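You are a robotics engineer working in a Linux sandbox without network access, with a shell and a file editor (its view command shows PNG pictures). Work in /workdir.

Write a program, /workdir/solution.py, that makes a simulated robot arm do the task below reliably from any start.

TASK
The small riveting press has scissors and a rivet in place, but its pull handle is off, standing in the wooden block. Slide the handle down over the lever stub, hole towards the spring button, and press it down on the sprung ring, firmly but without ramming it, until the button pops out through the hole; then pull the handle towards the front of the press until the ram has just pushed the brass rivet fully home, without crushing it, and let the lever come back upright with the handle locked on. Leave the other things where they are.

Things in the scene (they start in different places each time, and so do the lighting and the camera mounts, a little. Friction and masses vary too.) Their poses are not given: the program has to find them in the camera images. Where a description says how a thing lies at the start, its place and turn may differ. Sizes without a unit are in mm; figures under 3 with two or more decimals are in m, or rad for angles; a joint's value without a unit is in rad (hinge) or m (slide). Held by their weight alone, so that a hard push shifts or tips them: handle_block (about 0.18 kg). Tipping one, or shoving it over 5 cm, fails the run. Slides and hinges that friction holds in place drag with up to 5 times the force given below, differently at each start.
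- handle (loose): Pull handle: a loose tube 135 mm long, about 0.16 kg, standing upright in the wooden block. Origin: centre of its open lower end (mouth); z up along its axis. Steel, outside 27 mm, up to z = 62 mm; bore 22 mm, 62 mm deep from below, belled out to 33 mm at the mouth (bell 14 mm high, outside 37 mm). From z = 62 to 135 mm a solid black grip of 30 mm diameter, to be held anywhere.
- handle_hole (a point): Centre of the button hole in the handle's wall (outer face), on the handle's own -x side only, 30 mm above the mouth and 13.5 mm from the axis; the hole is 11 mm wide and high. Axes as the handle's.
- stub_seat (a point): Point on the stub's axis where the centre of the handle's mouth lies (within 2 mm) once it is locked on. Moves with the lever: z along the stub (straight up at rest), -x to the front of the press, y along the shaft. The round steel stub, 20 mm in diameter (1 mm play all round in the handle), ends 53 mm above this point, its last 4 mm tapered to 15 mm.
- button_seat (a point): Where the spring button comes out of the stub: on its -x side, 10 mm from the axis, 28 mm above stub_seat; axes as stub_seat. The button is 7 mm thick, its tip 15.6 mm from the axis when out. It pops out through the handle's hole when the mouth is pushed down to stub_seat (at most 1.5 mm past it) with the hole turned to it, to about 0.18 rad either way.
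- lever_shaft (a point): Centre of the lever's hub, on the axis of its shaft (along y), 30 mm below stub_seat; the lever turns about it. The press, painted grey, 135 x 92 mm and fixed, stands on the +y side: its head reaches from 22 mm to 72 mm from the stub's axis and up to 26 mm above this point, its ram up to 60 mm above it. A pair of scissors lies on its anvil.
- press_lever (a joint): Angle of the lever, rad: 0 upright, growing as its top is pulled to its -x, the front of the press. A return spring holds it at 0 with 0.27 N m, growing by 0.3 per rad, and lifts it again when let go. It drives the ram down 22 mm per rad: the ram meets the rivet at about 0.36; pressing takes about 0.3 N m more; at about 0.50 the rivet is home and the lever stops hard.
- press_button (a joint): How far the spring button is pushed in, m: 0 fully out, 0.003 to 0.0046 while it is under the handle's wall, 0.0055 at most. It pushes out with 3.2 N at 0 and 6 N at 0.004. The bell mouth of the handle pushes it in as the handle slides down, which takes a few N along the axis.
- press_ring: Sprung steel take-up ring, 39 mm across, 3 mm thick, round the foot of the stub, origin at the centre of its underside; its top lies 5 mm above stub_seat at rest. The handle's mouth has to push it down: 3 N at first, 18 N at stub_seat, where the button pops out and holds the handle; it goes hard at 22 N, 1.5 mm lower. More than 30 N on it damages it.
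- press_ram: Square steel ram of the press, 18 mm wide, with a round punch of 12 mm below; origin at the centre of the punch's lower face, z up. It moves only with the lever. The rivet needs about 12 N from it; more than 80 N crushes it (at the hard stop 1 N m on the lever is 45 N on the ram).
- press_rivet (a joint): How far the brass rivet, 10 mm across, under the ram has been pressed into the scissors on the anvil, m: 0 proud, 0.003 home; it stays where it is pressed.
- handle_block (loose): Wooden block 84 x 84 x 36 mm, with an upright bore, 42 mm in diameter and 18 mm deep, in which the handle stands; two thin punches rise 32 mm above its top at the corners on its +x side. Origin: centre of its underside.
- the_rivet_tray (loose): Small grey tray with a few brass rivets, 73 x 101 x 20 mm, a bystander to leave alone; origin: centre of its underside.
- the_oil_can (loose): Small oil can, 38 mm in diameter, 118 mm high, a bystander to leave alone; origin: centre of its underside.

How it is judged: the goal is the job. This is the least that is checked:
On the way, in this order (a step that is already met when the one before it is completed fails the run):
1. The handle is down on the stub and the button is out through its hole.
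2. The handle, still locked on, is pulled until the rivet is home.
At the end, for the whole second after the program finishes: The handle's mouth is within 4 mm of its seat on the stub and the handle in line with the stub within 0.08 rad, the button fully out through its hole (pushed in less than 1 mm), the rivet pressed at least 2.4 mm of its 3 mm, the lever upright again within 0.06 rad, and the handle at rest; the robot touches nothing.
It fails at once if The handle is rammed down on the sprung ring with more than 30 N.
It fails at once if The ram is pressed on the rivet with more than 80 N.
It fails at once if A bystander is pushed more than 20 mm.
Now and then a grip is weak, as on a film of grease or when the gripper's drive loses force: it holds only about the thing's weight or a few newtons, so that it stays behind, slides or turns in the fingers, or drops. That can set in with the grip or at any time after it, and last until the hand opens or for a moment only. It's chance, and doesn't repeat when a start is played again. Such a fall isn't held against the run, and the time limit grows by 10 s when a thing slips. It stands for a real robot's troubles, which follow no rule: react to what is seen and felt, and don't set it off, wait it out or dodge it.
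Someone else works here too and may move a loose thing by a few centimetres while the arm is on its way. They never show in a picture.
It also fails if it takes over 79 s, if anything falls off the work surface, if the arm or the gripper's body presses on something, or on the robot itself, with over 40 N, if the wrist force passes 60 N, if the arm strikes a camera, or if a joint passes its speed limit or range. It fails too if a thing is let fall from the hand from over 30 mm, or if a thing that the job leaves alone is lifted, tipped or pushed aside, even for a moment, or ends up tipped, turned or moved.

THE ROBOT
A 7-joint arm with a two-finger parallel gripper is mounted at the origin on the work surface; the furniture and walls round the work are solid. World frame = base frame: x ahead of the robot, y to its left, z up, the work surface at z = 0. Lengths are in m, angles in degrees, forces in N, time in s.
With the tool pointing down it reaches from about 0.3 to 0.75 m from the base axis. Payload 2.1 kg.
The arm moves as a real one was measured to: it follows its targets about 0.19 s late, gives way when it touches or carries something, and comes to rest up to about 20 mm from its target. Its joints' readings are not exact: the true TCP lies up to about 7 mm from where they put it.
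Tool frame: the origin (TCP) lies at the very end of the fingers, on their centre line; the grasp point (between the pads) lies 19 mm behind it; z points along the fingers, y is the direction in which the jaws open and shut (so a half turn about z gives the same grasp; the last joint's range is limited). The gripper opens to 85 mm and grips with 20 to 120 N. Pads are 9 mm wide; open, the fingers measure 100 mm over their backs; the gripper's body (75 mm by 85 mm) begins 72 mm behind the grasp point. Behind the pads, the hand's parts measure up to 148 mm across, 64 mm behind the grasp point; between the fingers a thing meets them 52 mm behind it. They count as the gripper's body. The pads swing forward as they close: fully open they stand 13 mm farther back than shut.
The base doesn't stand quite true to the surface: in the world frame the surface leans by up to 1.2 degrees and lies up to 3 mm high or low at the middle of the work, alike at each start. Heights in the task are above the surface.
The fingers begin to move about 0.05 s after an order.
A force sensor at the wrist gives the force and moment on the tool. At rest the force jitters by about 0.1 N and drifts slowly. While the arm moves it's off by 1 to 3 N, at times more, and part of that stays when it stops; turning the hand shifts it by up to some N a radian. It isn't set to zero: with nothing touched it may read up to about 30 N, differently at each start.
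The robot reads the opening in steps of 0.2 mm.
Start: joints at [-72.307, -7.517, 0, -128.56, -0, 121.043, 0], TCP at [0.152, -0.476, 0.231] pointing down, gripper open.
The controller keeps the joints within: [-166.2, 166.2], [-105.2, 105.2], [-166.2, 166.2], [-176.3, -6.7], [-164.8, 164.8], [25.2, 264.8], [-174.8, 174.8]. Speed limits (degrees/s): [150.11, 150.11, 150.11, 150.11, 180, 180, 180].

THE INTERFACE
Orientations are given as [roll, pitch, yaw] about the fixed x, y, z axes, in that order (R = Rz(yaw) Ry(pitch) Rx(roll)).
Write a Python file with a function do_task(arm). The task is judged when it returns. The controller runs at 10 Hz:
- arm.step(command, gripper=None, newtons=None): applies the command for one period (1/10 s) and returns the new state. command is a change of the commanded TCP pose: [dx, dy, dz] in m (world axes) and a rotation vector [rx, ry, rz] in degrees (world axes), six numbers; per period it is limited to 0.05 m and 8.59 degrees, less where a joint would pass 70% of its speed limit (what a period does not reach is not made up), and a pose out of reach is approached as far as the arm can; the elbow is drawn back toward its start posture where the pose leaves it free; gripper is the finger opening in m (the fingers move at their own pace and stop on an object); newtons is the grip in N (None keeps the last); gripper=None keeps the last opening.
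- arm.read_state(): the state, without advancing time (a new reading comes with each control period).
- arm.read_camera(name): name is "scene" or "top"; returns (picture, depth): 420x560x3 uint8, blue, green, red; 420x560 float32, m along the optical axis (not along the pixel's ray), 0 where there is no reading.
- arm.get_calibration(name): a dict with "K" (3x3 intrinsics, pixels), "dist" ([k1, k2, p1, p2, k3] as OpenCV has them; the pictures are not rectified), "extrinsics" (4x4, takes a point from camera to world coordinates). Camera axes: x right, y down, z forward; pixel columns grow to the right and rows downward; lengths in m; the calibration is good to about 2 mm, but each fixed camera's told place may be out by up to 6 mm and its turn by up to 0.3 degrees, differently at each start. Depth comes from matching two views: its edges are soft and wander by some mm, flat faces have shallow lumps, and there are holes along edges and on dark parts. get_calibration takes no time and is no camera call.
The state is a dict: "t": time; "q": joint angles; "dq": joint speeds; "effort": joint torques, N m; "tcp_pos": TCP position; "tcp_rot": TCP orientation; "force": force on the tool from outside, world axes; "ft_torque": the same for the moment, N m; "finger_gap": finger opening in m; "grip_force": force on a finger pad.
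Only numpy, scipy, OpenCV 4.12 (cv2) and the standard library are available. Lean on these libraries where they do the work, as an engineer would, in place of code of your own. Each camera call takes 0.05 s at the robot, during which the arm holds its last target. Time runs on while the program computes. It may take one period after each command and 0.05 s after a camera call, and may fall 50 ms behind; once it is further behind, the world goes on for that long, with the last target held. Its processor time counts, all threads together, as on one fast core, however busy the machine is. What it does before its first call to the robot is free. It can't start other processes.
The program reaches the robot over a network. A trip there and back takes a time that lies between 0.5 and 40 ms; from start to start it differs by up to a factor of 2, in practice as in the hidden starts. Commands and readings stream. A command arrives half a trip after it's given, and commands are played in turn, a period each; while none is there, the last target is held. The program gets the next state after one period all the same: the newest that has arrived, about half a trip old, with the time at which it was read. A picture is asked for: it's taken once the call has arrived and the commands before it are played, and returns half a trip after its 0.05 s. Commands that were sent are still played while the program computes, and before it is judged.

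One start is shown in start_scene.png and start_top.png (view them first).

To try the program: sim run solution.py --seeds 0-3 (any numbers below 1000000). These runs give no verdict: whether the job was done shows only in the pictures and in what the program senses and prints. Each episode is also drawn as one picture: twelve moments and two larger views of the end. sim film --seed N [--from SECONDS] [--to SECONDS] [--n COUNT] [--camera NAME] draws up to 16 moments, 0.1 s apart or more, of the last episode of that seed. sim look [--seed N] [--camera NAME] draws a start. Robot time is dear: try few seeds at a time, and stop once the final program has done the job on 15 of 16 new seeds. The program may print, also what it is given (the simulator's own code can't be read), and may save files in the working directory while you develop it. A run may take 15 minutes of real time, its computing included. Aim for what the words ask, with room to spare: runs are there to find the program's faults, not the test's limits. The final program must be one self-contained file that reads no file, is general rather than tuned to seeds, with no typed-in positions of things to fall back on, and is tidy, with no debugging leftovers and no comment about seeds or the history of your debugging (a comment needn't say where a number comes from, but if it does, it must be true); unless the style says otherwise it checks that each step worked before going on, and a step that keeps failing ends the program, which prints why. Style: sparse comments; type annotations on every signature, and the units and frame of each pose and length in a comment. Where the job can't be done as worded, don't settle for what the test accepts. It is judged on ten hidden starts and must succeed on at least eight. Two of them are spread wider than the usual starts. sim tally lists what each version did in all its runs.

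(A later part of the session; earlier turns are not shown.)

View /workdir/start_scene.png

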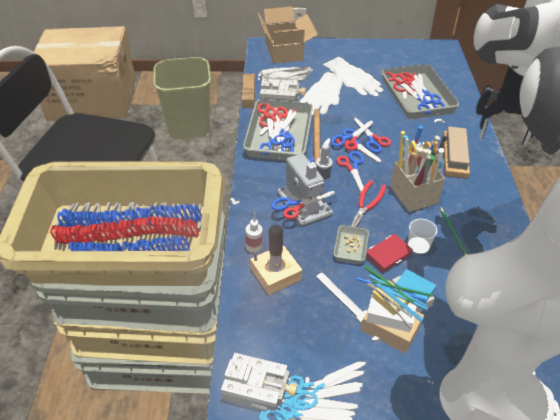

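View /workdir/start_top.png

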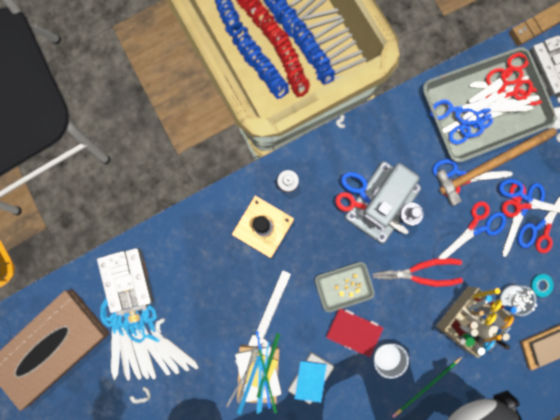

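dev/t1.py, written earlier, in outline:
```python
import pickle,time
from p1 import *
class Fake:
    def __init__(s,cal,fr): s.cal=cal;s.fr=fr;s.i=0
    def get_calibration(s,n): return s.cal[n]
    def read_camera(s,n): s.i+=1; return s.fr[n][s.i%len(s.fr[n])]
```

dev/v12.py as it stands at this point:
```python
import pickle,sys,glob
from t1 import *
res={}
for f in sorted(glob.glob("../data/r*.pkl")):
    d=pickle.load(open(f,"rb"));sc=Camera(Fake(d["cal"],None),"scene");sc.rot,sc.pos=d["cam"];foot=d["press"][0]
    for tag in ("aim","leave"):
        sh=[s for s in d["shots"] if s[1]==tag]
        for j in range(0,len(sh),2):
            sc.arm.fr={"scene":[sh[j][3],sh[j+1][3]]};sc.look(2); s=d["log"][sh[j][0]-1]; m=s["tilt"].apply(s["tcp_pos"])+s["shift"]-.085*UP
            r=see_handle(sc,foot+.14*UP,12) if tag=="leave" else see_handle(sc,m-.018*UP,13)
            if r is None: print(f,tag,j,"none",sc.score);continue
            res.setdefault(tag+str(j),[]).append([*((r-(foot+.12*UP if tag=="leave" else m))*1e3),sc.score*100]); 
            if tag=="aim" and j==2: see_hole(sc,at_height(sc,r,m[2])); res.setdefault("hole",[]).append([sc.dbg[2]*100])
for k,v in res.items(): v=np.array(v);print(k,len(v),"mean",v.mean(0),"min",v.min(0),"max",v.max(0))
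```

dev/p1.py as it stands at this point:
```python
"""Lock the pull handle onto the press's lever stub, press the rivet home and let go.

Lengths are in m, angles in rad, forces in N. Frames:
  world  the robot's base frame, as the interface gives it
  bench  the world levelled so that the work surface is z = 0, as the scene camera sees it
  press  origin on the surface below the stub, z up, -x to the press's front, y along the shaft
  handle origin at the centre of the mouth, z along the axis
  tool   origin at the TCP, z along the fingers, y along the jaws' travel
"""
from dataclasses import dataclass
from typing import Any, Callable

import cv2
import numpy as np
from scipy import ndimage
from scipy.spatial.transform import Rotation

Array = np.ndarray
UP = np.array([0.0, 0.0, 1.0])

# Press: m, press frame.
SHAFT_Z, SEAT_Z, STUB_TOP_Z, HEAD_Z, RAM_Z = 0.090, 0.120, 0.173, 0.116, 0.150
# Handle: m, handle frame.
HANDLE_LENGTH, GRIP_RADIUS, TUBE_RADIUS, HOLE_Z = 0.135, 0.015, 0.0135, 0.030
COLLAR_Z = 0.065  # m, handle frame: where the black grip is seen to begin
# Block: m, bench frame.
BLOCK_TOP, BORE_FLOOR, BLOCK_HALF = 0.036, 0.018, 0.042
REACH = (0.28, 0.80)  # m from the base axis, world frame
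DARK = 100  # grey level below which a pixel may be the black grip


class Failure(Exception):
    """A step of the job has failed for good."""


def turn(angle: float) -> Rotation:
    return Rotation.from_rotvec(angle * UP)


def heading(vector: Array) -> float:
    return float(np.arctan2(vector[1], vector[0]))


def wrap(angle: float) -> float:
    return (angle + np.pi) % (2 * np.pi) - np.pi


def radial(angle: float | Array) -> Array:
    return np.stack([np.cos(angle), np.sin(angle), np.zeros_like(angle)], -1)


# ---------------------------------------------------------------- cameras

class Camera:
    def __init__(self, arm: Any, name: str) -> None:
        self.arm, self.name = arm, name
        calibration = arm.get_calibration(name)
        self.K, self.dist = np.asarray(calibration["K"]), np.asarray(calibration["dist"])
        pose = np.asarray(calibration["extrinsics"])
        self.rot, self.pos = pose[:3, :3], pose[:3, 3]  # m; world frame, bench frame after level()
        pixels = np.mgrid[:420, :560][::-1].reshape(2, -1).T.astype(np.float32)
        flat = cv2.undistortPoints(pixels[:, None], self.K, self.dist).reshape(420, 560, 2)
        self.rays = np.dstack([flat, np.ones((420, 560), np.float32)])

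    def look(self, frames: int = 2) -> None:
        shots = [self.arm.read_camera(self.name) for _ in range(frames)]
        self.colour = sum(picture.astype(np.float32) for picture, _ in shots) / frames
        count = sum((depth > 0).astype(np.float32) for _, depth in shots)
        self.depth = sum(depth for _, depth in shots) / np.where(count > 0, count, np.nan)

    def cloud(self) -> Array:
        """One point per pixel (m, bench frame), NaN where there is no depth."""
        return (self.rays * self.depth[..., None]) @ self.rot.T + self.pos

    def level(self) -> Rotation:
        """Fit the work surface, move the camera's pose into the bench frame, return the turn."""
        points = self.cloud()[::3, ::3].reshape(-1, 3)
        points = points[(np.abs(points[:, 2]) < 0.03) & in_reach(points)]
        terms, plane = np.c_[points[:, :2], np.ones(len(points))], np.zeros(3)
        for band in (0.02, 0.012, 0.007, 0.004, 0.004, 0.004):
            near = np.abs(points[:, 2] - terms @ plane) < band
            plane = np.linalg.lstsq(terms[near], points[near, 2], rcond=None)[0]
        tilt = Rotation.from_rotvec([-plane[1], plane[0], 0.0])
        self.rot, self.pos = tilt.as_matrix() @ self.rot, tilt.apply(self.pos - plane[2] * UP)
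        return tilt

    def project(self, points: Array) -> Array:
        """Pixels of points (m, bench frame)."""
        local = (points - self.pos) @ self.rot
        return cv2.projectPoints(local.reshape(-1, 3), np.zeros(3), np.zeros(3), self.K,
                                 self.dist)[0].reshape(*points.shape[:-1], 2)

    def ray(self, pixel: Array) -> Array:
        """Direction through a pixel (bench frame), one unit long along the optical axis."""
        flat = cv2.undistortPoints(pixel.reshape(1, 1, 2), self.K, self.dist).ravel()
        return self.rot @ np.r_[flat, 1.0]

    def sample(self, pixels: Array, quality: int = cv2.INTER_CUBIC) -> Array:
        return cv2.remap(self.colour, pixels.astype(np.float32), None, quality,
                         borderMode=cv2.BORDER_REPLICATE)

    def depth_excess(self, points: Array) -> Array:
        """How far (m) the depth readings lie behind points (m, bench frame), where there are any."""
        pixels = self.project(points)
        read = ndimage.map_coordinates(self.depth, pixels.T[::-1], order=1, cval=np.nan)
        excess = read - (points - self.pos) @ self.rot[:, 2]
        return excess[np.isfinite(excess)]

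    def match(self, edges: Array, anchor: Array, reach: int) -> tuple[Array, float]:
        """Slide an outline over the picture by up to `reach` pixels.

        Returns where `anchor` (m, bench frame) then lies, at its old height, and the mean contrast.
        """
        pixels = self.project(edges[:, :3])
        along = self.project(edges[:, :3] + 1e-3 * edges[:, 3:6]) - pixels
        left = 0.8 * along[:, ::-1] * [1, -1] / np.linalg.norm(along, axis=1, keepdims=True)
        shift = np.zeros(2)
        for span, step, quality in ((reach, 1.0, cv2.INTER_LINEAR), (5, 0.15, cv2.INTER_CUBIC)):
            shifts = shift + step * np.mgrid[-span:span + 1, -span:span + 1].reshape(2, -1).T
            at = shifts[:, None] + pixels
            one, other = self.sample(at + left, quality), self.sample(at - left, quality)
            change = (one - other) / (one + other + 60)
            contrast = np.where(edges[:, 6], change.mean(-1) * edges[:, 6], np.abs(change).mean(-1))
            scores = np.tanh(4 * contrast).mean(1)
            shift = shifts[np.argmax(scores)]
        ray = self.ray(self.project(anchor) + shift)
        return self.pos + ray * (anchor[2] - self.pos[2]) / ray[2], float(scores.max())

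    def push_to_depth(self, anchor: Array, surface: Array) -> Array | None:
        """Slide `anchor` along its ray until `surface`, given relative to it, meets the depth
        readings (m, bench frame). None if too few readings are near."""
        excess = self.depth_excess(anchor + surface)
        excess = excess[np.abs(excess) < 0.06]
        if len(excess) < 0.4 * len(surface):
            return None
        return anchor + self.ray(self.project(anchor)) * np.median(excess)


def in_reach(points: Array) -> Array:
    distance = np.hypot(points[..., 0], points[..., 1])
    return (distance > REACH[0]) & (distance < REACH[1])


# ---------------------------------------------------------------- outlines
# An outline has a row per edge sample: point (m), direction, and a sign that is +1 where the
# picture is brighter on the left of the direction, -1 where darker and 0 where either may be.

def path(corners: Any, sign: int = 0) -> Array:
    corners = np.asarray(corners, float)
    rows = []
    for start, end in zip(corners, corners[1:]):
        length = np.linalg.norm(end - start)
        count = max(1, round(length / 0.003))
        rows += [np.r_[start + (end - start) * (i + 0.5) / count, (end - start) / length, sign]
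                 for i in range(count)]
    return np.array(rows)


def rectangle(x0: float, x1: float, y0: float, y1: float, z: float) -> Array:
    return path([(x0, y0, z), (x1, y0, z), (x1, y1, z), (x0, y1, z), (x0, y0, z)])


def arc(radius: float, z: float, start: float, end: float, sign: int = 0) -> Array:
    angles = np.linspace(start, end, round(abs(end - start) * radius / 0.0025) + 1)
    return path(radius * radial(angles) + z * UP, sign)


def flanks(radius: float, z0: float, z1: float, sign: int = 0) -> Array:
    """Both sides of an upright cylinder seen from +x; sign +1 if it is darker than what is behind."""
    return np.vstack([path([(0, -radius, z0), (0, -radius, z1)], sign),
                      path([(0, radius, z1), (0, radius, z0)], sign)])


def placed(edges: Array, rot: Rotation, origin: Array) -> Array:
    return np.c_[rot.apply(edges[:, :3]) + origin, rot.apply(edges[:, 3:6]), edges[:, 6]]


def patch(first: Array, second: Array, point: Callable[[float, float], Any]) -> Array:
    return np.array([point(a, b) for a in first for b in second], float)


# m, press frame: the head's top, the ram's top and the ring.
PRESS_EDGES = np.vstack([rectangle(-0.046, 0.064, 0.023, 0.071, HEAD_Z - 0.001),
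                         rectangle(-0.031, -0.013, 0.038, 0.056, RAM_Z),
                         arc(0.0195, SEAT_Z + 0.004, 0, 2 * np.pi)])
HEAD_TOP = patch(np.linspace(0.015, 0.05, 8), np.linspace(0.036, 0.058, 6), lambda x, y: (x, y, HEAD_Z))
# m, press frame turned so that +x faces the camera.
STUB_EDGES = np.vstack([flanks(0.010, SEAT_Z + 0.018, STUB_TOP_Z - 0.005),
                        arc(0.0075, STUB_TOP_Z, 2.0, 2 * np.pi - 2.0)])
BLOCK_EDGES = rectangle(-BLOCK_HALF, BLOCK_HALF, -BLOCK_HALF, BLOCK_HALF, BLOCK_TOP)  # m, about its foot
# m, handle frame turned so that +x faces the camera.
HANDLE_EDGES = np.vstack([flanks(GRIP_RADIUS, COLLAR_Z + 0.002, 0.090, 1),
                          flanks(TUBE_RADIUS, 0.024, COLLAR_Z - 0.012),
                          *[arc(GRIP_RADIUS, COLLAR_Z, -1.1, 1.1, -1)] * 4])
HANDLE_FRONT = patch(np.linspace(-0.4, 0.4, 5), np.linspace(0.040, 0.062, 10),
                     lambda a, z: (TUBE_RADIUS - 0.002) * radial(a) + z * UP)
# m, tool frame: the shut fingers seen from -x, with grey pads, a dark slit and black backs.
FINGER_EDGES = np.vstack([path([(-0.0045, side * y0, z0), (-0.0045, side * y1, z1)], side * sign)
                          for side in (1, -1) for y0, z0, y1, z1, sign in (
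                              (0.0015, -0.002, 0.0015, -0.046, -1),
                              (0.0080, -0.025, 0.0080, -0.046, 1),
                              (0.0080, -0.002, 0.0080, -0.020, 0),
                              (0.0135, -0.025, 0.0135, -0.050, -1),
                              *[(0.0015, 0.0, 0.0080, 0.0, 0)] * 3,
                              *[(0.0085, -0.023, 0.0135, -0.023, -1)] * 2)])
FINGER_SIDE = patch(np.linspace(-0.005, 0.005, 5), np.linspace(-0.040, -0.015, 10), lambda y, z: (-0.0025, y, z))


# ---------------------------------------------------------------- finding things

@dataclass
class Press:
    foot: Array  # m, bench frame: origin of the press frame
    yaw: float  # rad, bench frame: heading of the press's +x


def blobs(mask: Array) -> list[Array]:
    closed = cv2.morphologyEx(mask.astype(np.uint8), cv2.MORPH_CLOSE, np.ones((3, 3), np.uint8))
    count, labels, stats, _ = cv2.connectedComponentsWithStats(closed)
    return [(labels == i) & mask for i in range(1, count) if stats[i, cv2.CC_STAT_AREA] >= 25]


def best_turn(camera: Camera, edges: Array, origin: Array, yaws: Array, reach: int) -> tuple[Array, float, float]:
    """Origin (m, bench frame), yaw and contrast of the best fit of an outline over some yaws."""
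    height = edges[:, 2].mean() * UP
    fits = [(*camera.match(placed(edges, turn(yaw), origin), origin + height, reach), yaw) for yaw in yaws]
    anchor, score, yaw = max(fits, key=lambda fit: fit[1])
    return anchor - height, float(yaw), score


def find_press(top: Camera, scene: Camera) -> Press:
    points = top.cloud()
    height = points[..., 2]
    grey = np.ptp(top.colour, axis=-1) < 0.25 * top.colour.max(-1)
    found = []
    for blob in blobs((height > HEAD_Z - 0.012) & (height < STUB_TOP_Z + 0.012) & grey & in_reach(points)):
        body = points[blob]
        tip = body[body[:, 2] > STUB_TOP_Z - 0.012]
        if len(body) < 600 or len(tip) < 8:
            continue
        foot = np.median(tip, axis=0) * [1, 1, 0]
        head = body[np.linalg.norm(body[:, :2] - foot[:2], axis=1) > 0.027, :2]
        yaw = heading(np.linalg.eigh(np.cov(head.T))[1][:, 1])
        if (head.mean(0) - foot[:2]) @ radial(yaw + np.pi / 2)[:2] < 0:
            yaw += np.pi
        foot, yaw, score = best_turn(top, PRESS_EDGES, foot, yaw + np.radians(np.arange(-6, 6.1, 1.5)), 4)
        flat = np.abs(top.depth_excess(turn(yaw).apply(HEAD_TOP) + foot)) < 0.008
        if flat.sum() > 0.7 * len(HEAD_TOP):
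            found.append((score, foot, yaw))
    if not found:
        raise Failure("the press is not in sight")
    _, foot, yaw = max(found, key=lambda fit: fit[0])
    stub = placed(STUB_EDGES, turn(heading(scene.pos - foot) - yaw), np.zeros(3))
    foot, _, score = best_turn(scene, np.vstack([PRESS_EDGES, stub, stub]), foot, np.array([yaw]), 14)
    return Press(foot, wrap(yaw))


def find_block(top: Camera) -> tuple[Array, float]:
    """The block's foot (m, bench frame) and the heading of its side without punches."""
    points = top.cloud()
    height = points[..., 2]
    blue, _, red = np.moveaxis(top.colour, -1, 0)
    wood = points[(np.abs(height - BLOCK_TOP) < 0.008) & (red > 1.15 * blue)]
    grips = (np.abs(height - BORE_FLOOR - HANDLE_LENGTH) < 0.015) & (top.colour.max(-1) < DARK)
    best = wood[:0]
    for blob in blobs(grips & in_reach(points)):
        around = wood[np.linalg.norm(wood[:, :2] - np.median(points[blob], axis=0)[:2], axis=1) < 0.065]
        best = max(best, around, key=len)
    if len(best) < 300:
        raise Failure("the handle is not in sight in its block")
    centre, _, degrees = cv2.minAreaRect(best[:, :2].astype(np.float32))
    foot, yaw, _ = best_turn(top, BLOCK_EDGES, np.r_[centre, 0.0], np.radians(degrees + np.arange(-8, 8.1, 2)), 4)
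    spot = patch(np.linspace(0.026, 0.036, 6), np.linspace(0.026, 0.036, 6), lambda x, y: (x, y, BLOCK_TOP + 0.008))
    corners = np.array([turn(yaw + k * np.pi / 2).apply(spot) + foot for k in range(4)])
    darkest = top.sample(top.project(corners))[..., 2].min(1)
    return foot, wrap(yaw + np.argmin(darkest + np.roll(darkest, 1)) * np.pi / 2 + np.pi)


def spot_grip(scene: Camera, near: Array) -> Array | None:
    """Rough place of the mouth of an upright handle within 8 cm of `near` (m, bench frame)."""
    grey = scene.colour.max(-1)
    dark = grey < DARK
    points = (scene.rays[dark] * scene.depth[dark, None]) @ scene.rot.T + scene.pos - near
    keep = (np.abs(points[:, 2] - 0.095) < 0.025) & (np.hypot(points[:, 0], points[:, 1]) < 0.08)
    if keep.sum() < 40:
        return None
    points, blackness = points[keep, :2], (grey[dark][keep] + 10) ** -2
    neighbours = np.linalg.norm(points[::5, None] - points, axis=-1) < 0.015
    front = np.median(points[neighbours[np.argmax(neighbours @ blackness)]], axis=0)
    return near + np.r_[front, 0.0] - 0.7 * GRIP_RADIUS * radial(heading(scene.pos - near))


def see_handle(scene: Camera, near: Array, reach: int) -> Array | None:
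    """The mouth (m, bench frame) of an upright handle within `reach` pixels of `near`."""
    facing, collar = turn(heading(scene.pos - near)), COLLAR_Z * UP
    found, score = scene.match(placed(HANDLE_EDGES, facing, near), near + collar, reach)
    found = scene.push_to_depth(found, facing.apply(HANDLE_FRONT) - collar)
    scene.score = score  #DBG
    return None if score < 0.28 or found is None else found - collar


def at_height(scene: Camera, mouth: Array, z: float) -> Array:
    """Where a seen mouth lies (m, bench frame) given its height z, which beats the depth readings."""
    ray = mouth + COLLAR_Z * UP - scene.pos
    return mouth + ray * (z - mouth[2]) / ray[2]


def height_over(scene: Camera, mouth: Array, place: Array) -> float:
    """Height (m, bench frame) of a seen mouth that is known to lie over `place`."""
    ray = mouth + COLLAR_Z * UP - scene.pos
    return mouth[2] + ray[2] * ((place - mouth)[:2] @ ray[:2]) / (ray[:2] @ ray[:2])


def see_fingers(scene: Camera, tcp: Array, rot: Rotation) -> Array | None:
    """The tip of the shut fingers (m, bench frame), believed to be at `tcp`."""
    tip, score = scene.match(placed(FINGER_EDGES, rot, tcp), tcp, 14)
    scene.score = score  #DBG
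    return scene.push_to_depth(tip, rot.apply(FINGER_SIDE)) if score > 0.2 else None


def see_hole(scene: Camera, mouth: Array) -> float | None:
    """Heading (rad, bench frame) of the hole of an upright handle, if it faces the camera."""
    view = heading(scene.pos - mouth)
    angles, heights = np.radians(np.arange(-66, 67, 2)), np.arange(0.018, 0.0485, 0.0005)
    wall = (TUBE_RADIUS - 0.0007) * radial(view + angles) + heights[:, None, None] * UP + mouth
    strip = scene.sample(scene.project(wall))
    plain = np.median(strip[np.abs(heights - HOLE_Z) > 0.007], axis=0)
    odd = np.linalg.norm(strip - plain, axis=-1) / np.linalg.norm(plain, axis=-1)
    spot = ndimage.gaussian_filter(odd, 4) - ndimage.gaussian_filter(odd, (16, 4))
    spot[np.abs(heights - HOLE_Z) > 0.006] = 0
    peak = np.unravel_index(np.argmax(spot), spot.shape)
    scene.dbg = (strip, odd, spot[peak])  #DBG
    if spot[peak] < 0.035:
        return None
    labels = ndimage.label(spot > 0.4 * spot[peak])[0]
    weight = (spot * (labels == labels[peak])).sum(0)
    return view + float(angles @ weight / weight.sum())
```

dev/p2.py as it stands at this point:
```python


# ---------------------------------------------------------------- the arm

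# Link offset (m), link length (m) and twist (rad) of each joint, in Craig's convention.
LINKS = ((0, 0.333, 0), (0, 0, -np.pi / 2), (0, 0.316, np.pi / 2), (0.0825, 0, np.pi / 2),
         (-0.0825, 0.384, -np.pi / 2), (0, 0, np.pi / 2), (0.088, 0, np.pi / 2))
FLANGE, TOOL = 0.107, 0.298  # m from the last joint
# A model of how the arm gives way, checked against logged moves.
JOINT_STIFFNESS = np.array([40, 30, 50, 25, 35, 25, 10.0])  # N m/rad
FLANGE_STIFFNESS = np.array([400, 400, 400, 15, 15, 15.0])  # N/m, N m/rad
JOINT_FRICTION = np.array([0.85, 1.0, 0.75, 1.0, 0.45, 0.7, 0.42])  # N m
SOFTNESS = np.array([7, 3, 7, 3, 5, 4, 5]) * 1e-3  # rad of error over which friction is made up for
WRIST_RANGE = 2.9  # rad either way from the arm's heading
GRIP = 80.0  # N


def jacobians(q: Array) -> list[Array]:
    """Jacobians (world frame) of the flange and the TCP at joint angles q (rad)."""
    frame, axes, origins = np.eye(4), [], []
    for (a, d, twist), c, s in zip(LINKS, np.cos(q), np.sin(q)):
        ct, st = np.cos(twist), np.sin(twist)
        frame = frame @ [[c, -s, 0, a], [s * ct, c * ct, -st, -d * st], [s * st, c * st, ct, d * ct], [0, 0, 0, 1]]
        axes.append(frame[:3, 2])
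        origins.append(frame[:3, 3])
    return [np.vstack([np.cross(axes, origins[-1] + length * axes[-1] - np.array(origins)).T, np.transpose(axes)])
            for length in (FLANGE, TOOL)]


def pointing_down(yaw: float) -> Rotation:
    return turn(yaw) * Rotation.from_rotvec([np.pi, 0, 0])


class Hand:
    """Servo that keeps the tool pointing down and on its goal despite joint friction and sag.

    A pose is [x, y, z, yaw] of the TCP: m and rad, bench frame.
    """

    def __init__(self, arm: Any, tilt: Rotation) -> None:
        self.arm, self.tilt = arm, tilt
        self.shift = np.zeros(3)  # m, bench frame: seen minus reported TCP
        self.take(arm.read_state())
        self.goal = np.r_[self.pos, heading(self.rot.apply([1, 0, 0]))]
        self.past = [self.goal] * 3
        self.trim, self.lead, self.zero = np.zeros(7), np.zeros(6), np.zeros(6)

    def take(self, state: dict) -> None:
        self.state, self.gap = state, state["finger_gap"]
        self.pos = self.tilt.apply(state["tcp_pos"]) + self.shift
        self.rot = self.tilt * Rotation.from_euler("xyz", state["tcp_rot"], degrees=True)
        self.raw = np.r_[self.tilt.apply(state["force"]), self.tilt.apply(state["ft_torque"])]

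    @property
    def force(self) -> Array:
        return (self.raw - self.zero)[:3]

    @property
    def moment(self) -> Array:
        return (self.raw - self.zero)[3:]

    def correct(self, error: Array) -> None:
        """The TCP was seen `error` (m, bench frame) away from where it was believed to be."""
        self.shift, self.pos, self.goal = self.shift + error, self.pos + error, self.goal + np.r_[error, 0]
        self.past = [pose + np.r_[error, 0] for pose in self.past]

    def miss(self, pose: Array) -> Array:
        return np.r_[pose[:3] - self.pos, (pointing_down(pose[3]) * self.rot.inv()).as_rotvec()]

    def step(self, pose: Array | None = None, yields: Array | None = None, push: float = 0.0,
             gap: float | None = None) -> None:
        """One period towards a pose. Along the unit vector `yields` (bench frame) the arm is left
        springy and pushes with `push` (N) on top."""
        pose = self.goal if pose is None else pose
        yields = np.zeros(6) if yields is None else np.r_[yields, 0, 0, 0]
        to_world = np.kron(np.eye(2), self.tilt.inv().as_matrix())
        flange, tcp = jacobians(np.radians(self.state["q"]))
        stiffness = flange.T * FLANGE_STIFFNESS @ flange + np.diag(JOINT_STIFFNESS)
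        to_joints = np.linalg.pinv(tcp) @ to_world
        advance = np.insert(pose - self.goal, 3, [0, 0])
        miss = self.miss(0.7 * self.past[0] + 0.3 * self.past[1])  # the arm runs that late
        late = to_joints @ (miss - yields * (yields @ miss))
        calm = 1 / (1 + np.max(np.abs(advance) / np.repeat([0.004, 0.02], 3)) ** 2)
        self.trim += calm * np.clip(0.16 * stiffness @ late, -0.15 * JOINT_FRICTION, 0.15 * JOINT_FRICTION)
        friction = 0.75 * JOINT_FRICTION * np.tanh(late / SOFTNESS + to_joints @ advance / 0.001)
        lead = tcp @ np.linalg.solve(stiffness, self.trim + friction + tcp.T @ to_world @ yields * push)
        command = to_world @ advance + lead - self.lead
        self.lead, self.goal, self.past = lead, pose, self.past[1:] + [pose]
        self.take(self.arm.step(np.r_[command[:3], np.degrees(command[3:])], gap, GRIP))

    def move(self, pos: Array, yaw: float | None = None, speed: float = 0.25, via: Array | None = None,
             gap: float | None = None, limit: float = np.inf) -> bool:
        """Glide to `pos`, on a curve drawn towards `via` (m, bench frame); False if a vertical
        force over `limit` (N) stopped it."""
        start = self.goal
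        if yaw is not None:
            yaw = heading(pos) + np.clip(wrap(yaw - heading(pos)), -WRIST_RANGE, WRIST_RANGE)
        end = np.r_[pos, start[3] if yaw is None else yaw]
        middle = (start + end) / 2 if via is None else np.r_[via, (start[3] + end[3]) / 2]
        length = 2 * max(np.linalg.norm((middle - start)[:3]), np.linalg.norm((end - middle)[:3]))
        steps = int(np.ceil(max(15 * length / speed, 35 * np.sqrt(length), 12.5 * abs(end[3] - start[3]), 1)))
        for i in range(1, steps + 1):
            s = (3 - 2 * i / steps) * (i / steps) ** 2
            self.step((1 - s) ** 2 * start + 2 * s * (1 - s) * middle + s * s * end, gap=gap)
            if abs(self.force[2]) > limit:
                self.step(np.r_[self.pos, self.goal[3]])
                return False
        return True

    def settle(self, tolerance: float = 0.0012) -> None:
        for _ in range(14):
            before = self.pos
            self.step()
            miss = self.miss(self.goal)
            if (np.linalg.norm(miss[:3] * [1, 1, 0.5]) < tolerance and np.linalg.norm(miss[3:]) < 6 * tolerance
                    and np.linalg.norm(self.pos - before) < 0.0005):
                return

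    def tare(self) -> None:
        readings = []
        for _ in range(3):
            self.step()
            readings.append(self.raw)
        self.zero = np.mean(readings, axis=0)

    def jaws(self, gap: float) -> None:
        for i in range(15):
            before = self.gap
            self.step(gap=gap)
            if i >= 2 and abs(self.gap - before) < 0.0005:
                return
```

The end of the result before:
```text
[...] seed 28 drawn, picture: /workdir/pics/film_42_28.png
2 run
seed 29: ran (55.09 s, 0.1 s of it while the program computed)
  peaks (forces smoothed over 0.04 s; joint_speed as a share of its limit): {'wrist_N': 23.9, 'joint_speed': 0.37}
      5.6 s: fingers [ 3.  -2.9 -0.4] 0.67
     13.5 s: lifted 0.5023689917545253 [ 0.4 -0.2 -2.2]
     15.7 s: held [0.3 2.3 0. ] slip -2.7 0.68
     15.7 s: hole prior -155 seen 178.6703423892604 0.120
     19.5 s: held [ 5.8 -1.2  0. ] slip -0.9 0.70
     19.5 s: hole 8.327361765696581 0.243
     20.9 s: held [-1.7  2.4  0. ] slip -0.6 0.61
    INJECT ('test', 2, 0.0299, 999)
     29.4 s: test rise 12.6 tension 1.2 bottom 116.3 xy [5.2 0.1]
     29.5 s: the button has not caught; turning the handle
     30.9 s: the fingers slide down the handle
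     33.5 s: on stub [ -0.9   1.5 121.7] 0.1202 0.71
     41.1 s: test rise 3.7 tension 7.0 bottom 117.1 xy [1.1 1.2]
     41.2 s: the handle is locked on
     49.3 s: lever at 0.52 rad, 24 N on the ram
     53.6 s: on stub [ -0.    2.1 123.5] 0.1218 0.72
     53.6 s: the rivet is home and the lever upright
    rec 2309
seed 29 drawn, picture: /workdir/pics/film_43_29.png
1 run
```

```bash
cd /workdir/dev; sed -i 's/< 0.25 \* top.colour.max(-1)/< 0.38 * top.colour.max(-1)/' p1.py; cat > v13.py <<'E'
import pickle,glob
from t1 import *
from multiprocessing import Pool
def one(f):
    d=pickle.load(open(f,"rb"));out=[];ref=None
    for g in ((1,1,1),(.55,.55,.55),(1.35,1.35,1.35),(.8,1,1.15),(1.15,1,.85)):
        fr={c:[((s[3][0]*np.array(g)).clip(0,255).astype(np.uint8),s[3][1]) for s in d["shots"] if s[2]==c][:3] for c in("top","scene")}
        a=Fake(d["cal"],fr);top,sc=Camera(a,"top"),Camera(a,"scene");top.look(3);sc.look(3);top.level();sc.level()
        try:
            p=find_press(top,sc);b,h=find_block(top);m=at_height(sc,see_handle(sc,spot_grip(sc,b+BORE_FLOOR*UP),6),BORE_FLOOR)
            v=np.r_[p.foot[:2]*1e3,np.degrees(p.yaw),m[:2]*1e3,np.degrees(h%(2*np.pi))]
            if ref is None: ref=v
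            out.append(np.abs(v-ref))
        except Exception as e: print(f,g,repr(e))
    return ref,np.max(out,0)
with Pool(4) as p: r=np.array(p.map(one,sorted(glob.glob("../data/r*.pkl"))))
print(len(r),"range",r[:,0].min(0),r[:,0].max(0),"worst change",r[:,1].max(0))
E
OMP_NUM_THREADS=1 python3 v13.py; cat p1.py p2.py p3.py | grep -v "#DBG" > ../solution.py; sed -n '/^# -* the job/,$p' ../solution.py
```

```text
../data/r0075.pkl (1.15, 1, 0.85) Failure('the handle is not in sight in its block')
../data/r0901.pkl (1.35, 1.35, 1.35) Failure('the handle is not in sight in its block')
../data/r0901.pkl (1.15, 1, 0.85) Failure('the handle is not in sight in its block')
../data/r6217.pkl (1.35, 1.35, 1.35) Failure('the handle is not in sight in its block')
../data/r6217.pkl (1.15, 1, 0.85) Failure('the handle is not in sight in its block')
../data/r6965.pkl (1.35, 1.35, 1.35) Failure('the handle is not in sight in its block')
../data/r6965.pkl (1.15, 1, 0.85) Failure('the handle is not in sight in its block')
../data/r1186.pkl (1.35, 1.35, 1.35) Failure('the handle is not in sight in its block')
../data/r2395.pkl (1.35, 1.35, 1.35) TypeError("unsupported operand type(s) for -: 'float' and 'NoneType'")
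../data/r8323.pkl (1.35, 1.35, 1.35) Failure('the handle is not in sight in its block')
../data/r1340.pkl (1.15, 1, 0.85) Failure('the handle is not in sight in its block')
../data/r3118.pkl (1.15, 1, 0.85) Failure('the handle is not in sight in its block')
../data/r8997.pkl (1.35, 1.35, 1.35) Failure('the handle is not in sight in its block')
../data/r8997.pkl (1.15, 1, 0.85) Failure('the handle is not in sight in its block')
30 range [ 447.7 -329.9  -49.4  429.5 -146.3  150.6] [ 628.9 -201.6  -23.6  547.5   81.   207.1] worst change [1.7 2.2 3.  0.5 0.6 2.2]
# ---------------------------------------------------------------- the job

HOLD = 0.085  # m, handle frame: where the fingertips hold it
OPEN = 0.066  # m between the jaws when they stand round the handle
WIDE = 0.085  # m between the jaws, fully open
TIP_RETREAT = 0.007  # m, tool frame: how far the fingertips then stand behind the TCP
SENSOR = 0.298  # m, tool frame: from the TCP back to the point that moments refer to
CARRY_Z, READY_Z = 0.205, 0.186  # m, bench frame: height of the mouth
RING_FORCE = 24.0  # N
WEIGHT = 1.6  # N
RAM_LIMIT = 68.0  # N
RAM_PER_TORQUE = 45.0  # N per N m


class Slipped(Exception):
    """The handle is not where the fingers should be holding it."""


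class Job:
    def __init__(self, arm: Any) -> None:
        top, self.scene = Camera(arm, "top"), Camera(arm, "scene")
        top.look(3)
        self.scene.look(3)
        tilt = Rotation.concatenate([top.level(), self.scene.level()]).mean()
        self.press = find_press(top, self.scene)
        block, self.hole = find_block(top)  # rad, bench frame: heading of the hole, a first guess
        self.stand = block + BORE_FLOOR * UP  # m, bench frame: the mouth while in the block
        self.hand = Hand(arm, tilt)
        self.axis = self.press.foot[:2]  # m, bench frame: the TCP when in line with the stub
        self.length = HOLD  # m from the TCP down to the mouth
        self.push = 0.0  # N

    def say(self, text: str) -> None:
        print(f"{self.hand.state['t']:5.1f} s: {text}")

    @property
    def mouth(self) -> Array:
        """The held handle's mouth (m, bench frame)."""
        return self.hand.pos + self.hand.rot.apply(self.length * UP)

    def over_stub(self, mouth_z: float) -> Array:
        return self.press.foot + (mouth_z + self.length) * UP

    def fore_and_aft(self) -> float:
        """The yaw (rad, bench frame), nearest to the wrist's mid-range, with the jaws along the press's x."""
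        middle = heading(self.press.foot)
        return middle + wrap(2 * (self.press.yaw + np.pi / 2 - middle)) / 2

    def check_held(self) -> None:
        if not 0.022 < self.hand.gap < 0.034:
            raise Slipped("the fingers have lost the handle")

    def find_stand(self) -> float:
        """Look for the handle in its block; returns how far (m) it is from where it was."""
        for _ in range(3):
            self.scene.look()
            rough = spot_grip(self.scene, self.stand)
            seen = None if rough is None else see_handle(self.scene, rough, 6)
            if seen is not None and abs(seen[2] - BORE_FLOOR) < 0.012:
                self.stand, before = at_height(self.scene, seen, BORE_FLOOR), self.stand
                return float(np.linalg.norm(self.stand - before))
        raise Failure("the handle is not standing in its block")

    def find_fingers(self) -> None:
        """Hover over the handle with shut fingers and learn where the camera sees them."""
        hand = self.hand
        self.find_stand()
        hand.move(hand.goal[:3] + 0.05 * UP, gap=0.0)
        view = heading(self.stand - self.scene.pos)
        hover = self.stand + (HANDLE_LENGTH + 0.045) * UP
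        via = (hand.goal[:3] + hover) / 2 + 0.1 * UP
        for aside in (0.0, 0.03, -0.03):
            hand.move(hover + aside * radial(view + np.pi / 2), view, speed=0.4, via=None if aside else via)
            hand.settle(0.004)
            self.scene.look(3)
            hand.step()
            tip = see_fingers(self.scene, hand.pos, hand.rot)
            if tip is not None and np.linalg.norm(tip - hand.pos) < 0.03:
                hand.correct(tip - hand.pos)
                return
        raise Failure("the camera cannot make out the fingers")

    def pick(self) -> None:
        """Grip the handle with the jaws along the line of sight: the camera is sharpest across
        it, where the narrow pads need it."""
        hand = self.hand
        self.find_stand()
        for _ in range(5):
            yaw = heading(self.stand - self.scene.pos) + np.pi / 2
            hand.move(self.stand + (HANDLE_LENGTH + 0.025) * UP, yaw, gap=OPEN)
            hand.settle(0.003)
            if self.find_stand() > 0.005:
                self.say("the handle has been moved")
                continue
            hand.tare()
            if hand.move(self.stand + (HANDLE_LENGTH - 0.012) * UP, speed=0.1, limit=6.0):
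                hand.settle(0.004)
                if self.find_stand() < 0.005 and hand.move(self.stand + HOLD * UP, speed=0.1, limit=6.0):
                    break
            self.say("the handle is not between the fingers")
            hand.move(np.r_[hand.goal[:2], self.stand[2] + HANDLE_LENGTH + 0.025])
        else:
            raise Failure("cannot get the fingers round the handle")
        hand.settle()
        hand.tare()
        hand.jaws(0.0)
        self.check_held()
        self.length = hand.pos[2] - BORE_FLOOR
        hand.move(hand.goal[:3] + 0.012 * UP)
        hand.settle(0.003)
        self.scene.look()
        seen = see_handle(self.scene, self.mouth, 6)
        risen = seen is not None and height_over(self.scene, seen, self.mouth) > self.mouth[2] - 0.006
        if not risen and hand.force[2] > -0.7 * WEIGHT:
            hand.move(hand.goal[:3] - 0.012 * UP, limit=6.0)
            raise Slipped("the handle stays behind")
        hand.move(np.r_[hand.goal[:2], CARRY_Z + self.length])
        hand.settle(0.005)

    def see_held(self) -> float | None:
        """Look at the held handle and take in where it is; returns the hole's heading (rad, bench
        frame) if the hole shows."""
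        self.check_held()
        self.scene.look()
        self.hand.step()
        seen = see_handle(self.scene, self.mouth - 0.018 * UP, 13)
        self.check_held()
        if seen is None:
            self.say("the camera cannot make out the held handle")
            return None
        slip = self.mouth[2] - seen[2]
        if abs(slip) > 0.007:
            self.say("the handle has slid in the fingers")
        self.length += slip * min(1.0, (slip / 0.007) ** 4)  # a few mm are depth noise
        self.hand.correct(at_height(self.scene, seen, self.mouth[2]) - self.mouth)
        return see_hole(self.scene, self.mouth)

    def aim(self) -> None:
        """Bring the mouth over the stub with the hole turned to the button."""
        hand = self.hand
        seen = self.see_held()
        offset = (self.hole if seen is None else seen) - hand.goal[3]  # rad: the hole, from the tool's yaw
        view = heading(self.scene.pos - self.press.foot)
        for _ in range(7):
            hand.move(self.over_stub(CARRY_Z), view - offset)
            hand.settle(0.003)
            seen = self.see_held()
            if seen is None:
                offset += 1.4
                continue
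            offset = seen - heading(hand.rot.apply([1, 0, 0]))
            if abs(wrap(seen - view)) < 0.5:
                break
        else:
            raise Failure("cannot find the hole in the handle")
        self.hole = self.press.yaw + np.pi
        hand.move(self.over_stub(READY_Z), self.hole - offset)
        hand.settle(0.002)
        self.see_held()
        hand.move(self.over_stub(READY_Z))
        hand.settle(0.0015)
        hand.tare()

    def give(self) -> Array:
        """A pose change that gives way to side forces on the handle, read from the wrist moment."""
        side = np.cross(self.hand.moment, UP) / -(SENSOR + self.length)
        slack = 0.4 + 0.04 * abs(self.hand.force[2])
        size = max(np.linalg.norm(side), slack)
        return np.r_[side / size * min(0.0003 * (size - slack), 0.001), 0.0]

    def bear(self, force: float, rate: float, twist: float = 0.0) -> None:
        """One period of pressing down with `force` (N), changing by at most `rate` (N)."""
        self.push += np.clip(0.22 * (force - self.hand.force[2]), -rate, rate)
        self.hand.step(self.hand.goal + self.give() + [0, 0, 0, twist], -UP, self.push)
        self.check_held()

    def ease(self) -> None:
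        self.push = 0.0
        self.hand.step(np.r_[self.hand.goal[:2], self.hand.pos[2], self.hand.goal[3]], -UP)

    def slide_on(self) -> bool:
        """Lower the handle until it is just above the ring; False if it sticks on the way."""
        hand = self.hand
        for _ in range(70):
            if self.mouth[2] < SEAT_Z + 0.009 or hand.force[2] > 14:
                break
            hand.step(hand.goal + self.give() - [0, 0, 0.002, 0], -UP)
            self.check_held()
        self.ease()
        return self.mouth[2] < SEAT_Z + 0.012

    def check_bearing(self, peak: float) -> None:
        force = self.hand.force[2]
        if force < max(peak - 9, 3000 * (SEAT_Z - self.mouth[2]) - 3):
            raise Slipped("the fingers slide down the handle")

    def press_down(self) -> None:
        peak, firm = 0.0, 0
        for _ in range(45):
            self.bear(RING_FORCE + 0.5, 2.0)
            peak = max(peak, self.hand.force[2])
            self.check_bearing(peak)
            firm += self.hand.force[2] > RING_FORCE - 1
            if firm == 3:
                return

    def twist(self) -> None:
        """Turn the pressed handle to and fro until the hole's edge meets the button."""
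        hand = self.hand
        start = hand.goal[3]
        for rate in [0.03] * 15 + [-0.03] * 30:
            self.bear(RING_FORCE - 1, 1.0, rate)
            self.check_bearing(RING_FORCE - 1)
            if -np.sign(rate) * hand.moment[2] > 0.7:
                start = hand.goal[3] - hand.miss(hand.goal)[5] - 4 * rate
                break
        steps = int(abs(start - hand.goal[3]) / 0.07) + 1
        for rate in [(start - hand.goal[3]) / steps] * steps + [0.0] * 2:
            self.bear(RING_FORCE - 1, 1.0, rate)

    def locked(self) -> bool:
        """Ease off and tug: a locked handle stays down, a free one rises with the ring."""
        hand = self.hand
        bottom = hand.pos[2]
        for _ in range(30):
            self.bear(-10.0, 4.0)
            if hand.force[2] < -6 or hand.pos[2] - bottom > 0.007:
                break
        rise, tension = hand.pos[2] - bottom, -hand.force[2]
        self.ease()
        return tension > 6 and rise < 0.006

    def lock(self) -> bool:
        """Slide the handle on and press it until the button holds it."""
        if not self.slide_on():
            place = self.find_on_stub()
            if place is not None and place[2] < self.mouth[2] - 0.008:
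                raise Slipped("the handle has slid down the stub")
            self.say("the handle sticks on the stub")
            return False
        self.axis = self.hand.pos[:2]
        self.press_down()
        if self.locked():
            return True
        self.say("the button has not caught; turning the handle")
        self.press_down()
        self.twist()
        return self.locked()

    def find_on_stub(self) -> Array | None:
        """The point under the grip, at the mouth's height (m, bench frame), if the handle is on the stub."""
        self.scene.look()
        foot = self.press.foot
        seen = see_handle(self.scene, foot + (SEAT_Z + 0.02) * UP, 12)
        if seen is None or np.linalg.norm((seen - foot)[:2]) > 0.018 or seen[2] > STUB_TOP_Z - 0.01:
            return None
        if seen[2] > SEAT_Z + 0.012:  # resting on the button, it leans
            return np.r_[foot[:2] + 1.6 * (seen - foot)[:2], seen[2]]
        return np.r_[self.axis, height_over(self.scene, seen, foot)]

    def regrip(self, place: Array) -> None:
        """Take a fresh grip on the handle that stands on the stub at `place` (m, bench frame)."""
        hand = self.hand
        hand.move(np.r_[place[:2], hand.goal[2]], self.fore_and_aft())
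        hand.settle(0.003)
        hand.tare()
        if not hand.move(place + HOLD * UP, speed=0.1, limit=8.0):
            raise Slipped("a finger has met the handle")
        hand.settle()
        hand.tare()
        hand.zero[2] -= WEIGHT
        hand.jaws(0.0)
        self.check_held()
        self.length = hand.pos[2] - place[2]
        hand.move(np.r_[self.axis, hand.goal[2]])

    def recover(self) -> None:
        """Let go, find the handle and take it up again."""
        hand = self.hand
        self.ease()
        hand.jaws(WIDE)
        hand.move(np.r_[hand.goal[:2], min(hand.goal[2] + 0.075, CARRY_Z + HOLD)])
        hand.settle(0.005)
        place = self.find_on_stub()
        if place is None:
            self.fetch()
        else:
            self.regrip(place)

    def retry(self) -> None:
        """Draw the handle off the stub and aim afresh."""
        if self.hand.move(np.r_[self.hand.goal[:2], CARRY_Z + self.length], speed=0.08, limit=10.0):
            self.aim()

    def mount(self) -> None:
        begin = self.fetch
        for _ in range(6):
            try:
                begin()
                if self.lock():
                    self.say("the handle is locked on")
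                    return
                begin = self.retry
            except Slipped as slip:
                self.say(str(slip))
                begin = self.recover
        raise Failure("the handle does not lock on")

    def fetch(self) -> None:
        self.pick()
        self.aim()

    def pull(self) -> bool:
        """Draw the lever forward with the rear finger and lead it back; True if the rivet is home.

        The jaws stay apart, so that no couple passes through them and the wrist moment tells the
        torque on the lever.
        """
        hand, back = self.hand, radial(self.press.yaw)
        shaft = np.r_[self.axis, SHAFT_Z]  # m, bench frame
        centre = np.r_[self.axis, SEAT_Z + HOLD]  # m, bench frame
        radius = centre[2] + TIP_RETREAT - SHAFT_Z  # m from the shaft to the fingertip
        hand.move(centre, self.fore_and_aft())
        hand.settle(0.002)
        hand.tare()

        def follow(angle: float, springy: bool) -> None:
            along = np.cos(angle) * UP - np.sin(angle) * back
            forward = -np.cos(angle) * back - np.sin(angle) * UP
            tcp = shaft + radius * along - GRIP_RADIUS * forward - OPEN / 2 * back - TIP_RETREAT * UP
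            hand.step(np.r_[tcp, hand.goal[3]], forward if springy else None)

        def feel() -> tuple[float, float]:
            """The lever's angle, and the torque on it as a force (N) at the ram."""
            tip = hand.pos + hand.gap / 2 * back + TIP_RETREAT * UP - shaft
            angle = np.arctan2(-tip @ back, tip[2]) + np.arcsin(GRIP_RADIUS / np.hypot(tip @ back, tip[2]))
            lift = hand.force[2]
            drag = -(hand.moment @ np.cross(UP, back) + hand.gap / 2 * lift) / (SENSOR - TIP_RETREAT)
            return angle, RAM_PER_TORQUE * (tip[2] * drag - (tip @ back) * lift)

        goal = start = (GRIP_RADIUS - OPEN / 2) / radius
        trace, home = [], False
        while goal < 1.0:
            angle, load = feel()
            trace.append((angle, load))
            ram, home = read_stroke(np.array(trace))
            if home or ram > RAM_LIMIT or angle > 0.66:
                break
            goal += 0.022 if angle < 0.27 else 0.007
            follow(goal, True)
        self.say(f"lever at {angle:.2f} rad, {ram:.0f} N on the ram")
        for goal in np.linspace(angle, start, 24):
            follow(goal, goal > angle - 0.1)
        hand.move(centre)
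        hand.settle(0.003)
        return home

    def run(self) -> None:
        self.find_fingers()
        self.mount()
        self.hand.jaws(OPEN)
        home = self.pull() or self.pull()
        self.hand.move(self.hand.goal[:3] + 0.08 * UP)
        self.hand.settle(0.005)
        if not home:
            raise Failure("the rivet does not go home")
        place = self.find_on_stub()
        if place is None or abs(place[2] - SEAT_Z) > 0.012:
            raise Failure("the handle is not seen upright on its seat")
        self.say("the rivet is home and the lever upright")


def read_stroke(trace: Array) -> tuple[float, bool]:
    """Force on the ram (N) and whether the rivet is home, from rows of lever angle and load.

    The load is level on the spring, steps up at the rivet, stays level while the rivet moves
    and rises again at the stop.
    """
    angle, load = trace.T
    spring = load[(angle > 0.12) & (angle < 0.30)]
    if len(spring) < 3:
        return load[-1], False
    ram = load - np.median(spring)
    touching = (angle > 0.30) & (ram > 5)
    if not touching.any():
        return ram[-1], False
    travel = angle - angle[np.flatnonzero(~touching)[-1]]
    moving = ram[(travel > 0.03) & (travel < 0.11)]
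    return ram[-1], len(moving) > 0 and travel[-1] > 0.125 and ram[-1] > np.median(moving) + 12


def do_task(arm: Any) -> None:
    try:
        Job(arm).run()
    except Failure as failure:
        print(f"Stopped: {failure}")
```

```bash
cd /workdir/dev; python3 - <<'E'
def rep(a,b):
    global s
    assert a in s,a
    s=s.replace(a,b)
s=open("p1.py").read()
rep("DARK = 100 ","DARK = 130 ")
a=s.index("    blue, _, red =");b=s.index("    spot = patch(")
s=s[:a]+'''    rim = patch(np.linspace(0, 2 * np.pi, 24), np.array([0.030, 0.035]), lambda a, r: r * radial(a) + BLOCK_TOP * UP)
    grips = (np.abs(height - BORE_FLOOR - HANDLE_LENGTH) < 0.015) & (top.colour.max(-1) < DARK)
    feet = [np.median(points[blob], axis=0) * [1, 1, 0] for blob in blobs(grips & in_reach(points))]
    flat = [np.sum(np.abs(top.depth_excess(foot + rim)) < 0.008) / len(rim) for foot in feet]
    if max(flat, default=0) < 0.4:
        raise Failure("the handle is not in sight in its block")
    foot, yaw, _ = best_turn(top, BLOCK_EDGES, feet[np.argmax(flat)], np.radians(np.arange(0, 90, 4)), 4)
'''+s[b:]
rep('''    scene.score = score  #DBG
    return None if score < 0.28 or found is None else found - collar''','''    scene.score = score  #DBG
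    if score < 0.28 or found is None:
        return None
    grip = facing.apply(HANDLE_FRONT) + found - 0.038 * UP
    tube = facing.apply(HANDLE_FRONT) + found - collar
    grip_grey, tube_grey = (np.percentile(scene.sample(scene.project(part)[None]), 30) for part in (grip, tube))
    scene.ratio = grip_grey / tube_grey  #DBG
    return found - collar if grip_grey < 0.8 * tube_grey else None''')
rep("def turn(angle: float) -> Rotation:\n","def turn(angle: float) -> Rotation:\n")
rep('''def in_reach(points: Array) -> Array:
''','''def in_reach(points: Array) -> Array:  # m, world or bench frame
''')
rep("# An outline has a row per edge sample: point (m), direction, and a sign that is +1 where the\n# picture is brighter on the left of the direction, -1 where darker and 0 where either may be.",
"# An outline has a row per edge sample: point (m, the thing's own frame until placed), direction,\n# and a sign: +1 where the picture is brighter on its left, -1 where darker, 0 where either may be.")
rep("def placed(edges: Array, rot: Rotation, origin: Array) -> Array:\n","def placed(edges: Array, rot: Rotation, origin: Array) -> Array:  # origin: m, bench frame\n")
rep("# m, about its foot","# m, block frame")
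rep("  handle origin at the centre of the mouth, z along the axis\n","  block  origin at the centre of its underside (its foot), z up\n  handle origin at the centre of the mouth, z along the axis\n")
rep("# Block: m, bench frame.","# Block: m, block frame.")
open("p1.py","w").write(s)
s=open("p3.py").read()
rep("RAM_LIMIT = 68.0  # N","RAM_LIMIT = 62.0  # N")
rep('''        for _ in range(3):
            self.scene.look()
            rough''','''        for attempt in range(3):
            if attempt:  # the hand may be hiding it
                self.hand.move(self.hand.goal[:3] + 0.05 * UP)
                self.hand.settle(0.005)
            self.scene.look()
            rough''')
rep('''    return ram[-1], len(moving) > 0 and travel[-1] > 0.125 and ram[-1] > np.median(moving) + 12
''','''    stopped = len(moving) > 0 and travel[-1] > 0.125 and ram[-1] > np.median(moving) + 12
    return ram[-1], bool(stopped or (angle[-1] > 0.55 and ram[-1] > 50))
''')
rep("    def over_stub(self, mouth_z: float) -> Array:\n","    def over_stub(self, mouth_z: float) -> Array:\n        \"\"\"The TCP that puts the mouth on the stub's axis at `mouth_z` (m, bench frame).\"\"\"\n")
rep("(HANDLE_LENGTH + 0.045) * UP\n","(HANDLE_LENGTH + 0.045) * UP  # m, bench frame\n")
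rep("A pose change that gives way","A pose change (m, bench frame) that gives way")
rep("    def check_bearing(self, peak: float) -> None:\n","    def check_bearing(self, peak: float) -> None:\n        \"\"\"The force must keep up with the ring's spring and with its own `peak` (N).\"\"\"\n")
rep('''One period of pressing down with `force` (N), changing by at most `rate` (N)."""''','''One period of pressing down with `force` (N), changing by at most `rate` (N), and of
        turning by `twist` (rad)."""''')
rep("the fingertips then stand behind the TCP","the fingertips stand behind the TCP at OPEN")
rep("            follow(goal, True)","            follow(goal, springy=True)");rep("follow(goal, goal > angle - 0.1)","follow(goal, springy=goal > angle - 0.1)")
rep("- TIP_RETREAT * UP\n            hand.step","- TIP_RETREAT * UP  # m, bench frame\n            hand.step")
rep("TIP_RETREAT * UP - shaft\n","TIP_RETREAT * UP - shaft  # m, bench axes\n")
rep("bottom = hand.pos[2]\n","bottom = hand.pos[2]  # m, bench frame\n")
open("p3.py","w").write(s)
s=open("p2.py").read()
rep("    def settle(self, tolerance: float = 0.0012) -> None:\n","    def settle(self, tolerance: float = 0.0012) -> None:  # m\n")
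rep("    def jaws(self, gap: float) -> None:\n","    def jaws(self, gap: float) -> None:  # m\n")
rep("    def miss(self, pose: Array) -> Array:\n","    def miss(self, pose: Array) -> Array:\n        \"\"\"The shift (m) and turn (rad) from the TCP to a pose, bench axes.\"\"\"\n")
rep("+ self.shift\n","+ self.shift  # m, bench frame\n")
rep("FLANGE, TOOL = 0.107, 0.298  # m from the last joint","FLANGE, TOOL = 0.107, 0.298  # m along the tool's z from the last joint")
open("p2.py","w").write(s)
E
OMP_NUM_THREADS=1 python3 v13.py; sed -i 's/,sc.score\*100\]); /,sc.score*100,sc.ratio*100]); /' v12.py; cat >> v12.py <<'E'
n=0;sco=[]
for f in sorted(glob.glob("../data/r*.pkl")):
    d=pickle.load(open(f,"rb"));sc=Camera(Fake(d["cal"],{"scene":[s[3] for s in d["shots"] if s[2]=="scene"][:2]}),"scene");sc.rot,sc.pos=d["cam"];foot=d["press"][0];sc.look(2)
    r=see_handle(sc,foot+.14*UP,12);sco.append(sc.score)
    if r is not None: print("bare stub ->",(r-foot)*1e3,sc.score,sc.ratio)
print(max(sco))
E
OMP_NUM_THREADS=1 python3 v12.py
```

```text
30 range [ 447.7 -329.9  -49.4  429.2 -146.3  150. ] [ 628.9 -201.6  -23.6  547.5   80.7  208. ] worst change [1.7 2.2 3.  0.5 0.4 0. ]
../data/r1186.pkl aim 2 none 0.3692505817142717
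../data/r1186.pkl aim 4 none 0.36505906132276406
../data/r1186.pkl aim 6 none 0.3653767350234176
../data/r1186.pkl aim 8 none 0.3662028296283408
../data/r1186.pkl aim 10 none 0.36764965202376326
../data/r1186.pkl aim 12 none 0.3604611702301711
../data/r1186.pkl aim 14 none 0.3640580885658956
aim0 29 mean [ 0.1  2.9  0.4 67.3 43.6] min [-2.2  0.1 -1.7 44.8 26.6] max [ 2.2  6.6  2.5 76.8 73.1]
aim2 28 mean [ 3.   3.1 -0.8 65.6 36.8] min [-0.  -1.6 -3.2 40.3 25.2] max [ 5.9  7.4  1.1 80.6 69.9]
hole 28 mean [21.4] min [1.2] max [30.8]
aim4 25 mean [-0.2 -0.3 -0.7 66.4 38.3] min [-4.4 -4.  -4.2 37.9 25.6] max [ 2.5  8.3  2.3 79.4 76.4]
leave0 25 mean [ 0.8 -1.2 -0.2 66.6 36.5] min [-1.1 -4.  -2.8 52.2 26.1] max [ 2.7  2.1  3.5 79.1 61.4]
aim6 2 mean [ 1.5  1.6  3.1 73.8 31.8] min [-0.2  0.5 -0.6 68.8 31.2] max [ 3.3  2.8  6.8 78.8 32.3]
aim8 2 mean [ 2.4  0.7 -0.6 72.3 30.5] min [ 0.2 -0.4 -1.4 71.6 28.9] max [ 4.6  1.7  0.1 72.9 32.1]
aim10 2 mean [-0.6 -0.3  0.  73.9 31.2] min [-1.4 -0.7 -0.2 72.1 29. ] max [ 0.2  0.2  0.3 75.6 33.4]
bare stub -> [  3.5  -7.8 119.5] 0.3298682956834141 0.67564857
bare stub -> [  6.6  -8.  119.1] 0.3309757079224322 0.36468402
bare stub -> [  5.6  -8.7 121. ] 0.3415462050316511 0.7957363
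bare stub -> [  1.   -6.3 120.4] 0.439183422587699 0.568736
bare stub -> [  2.9 -11.6 120.8] 0.3755957171718541 0.39781314
0.45770507252845855
```

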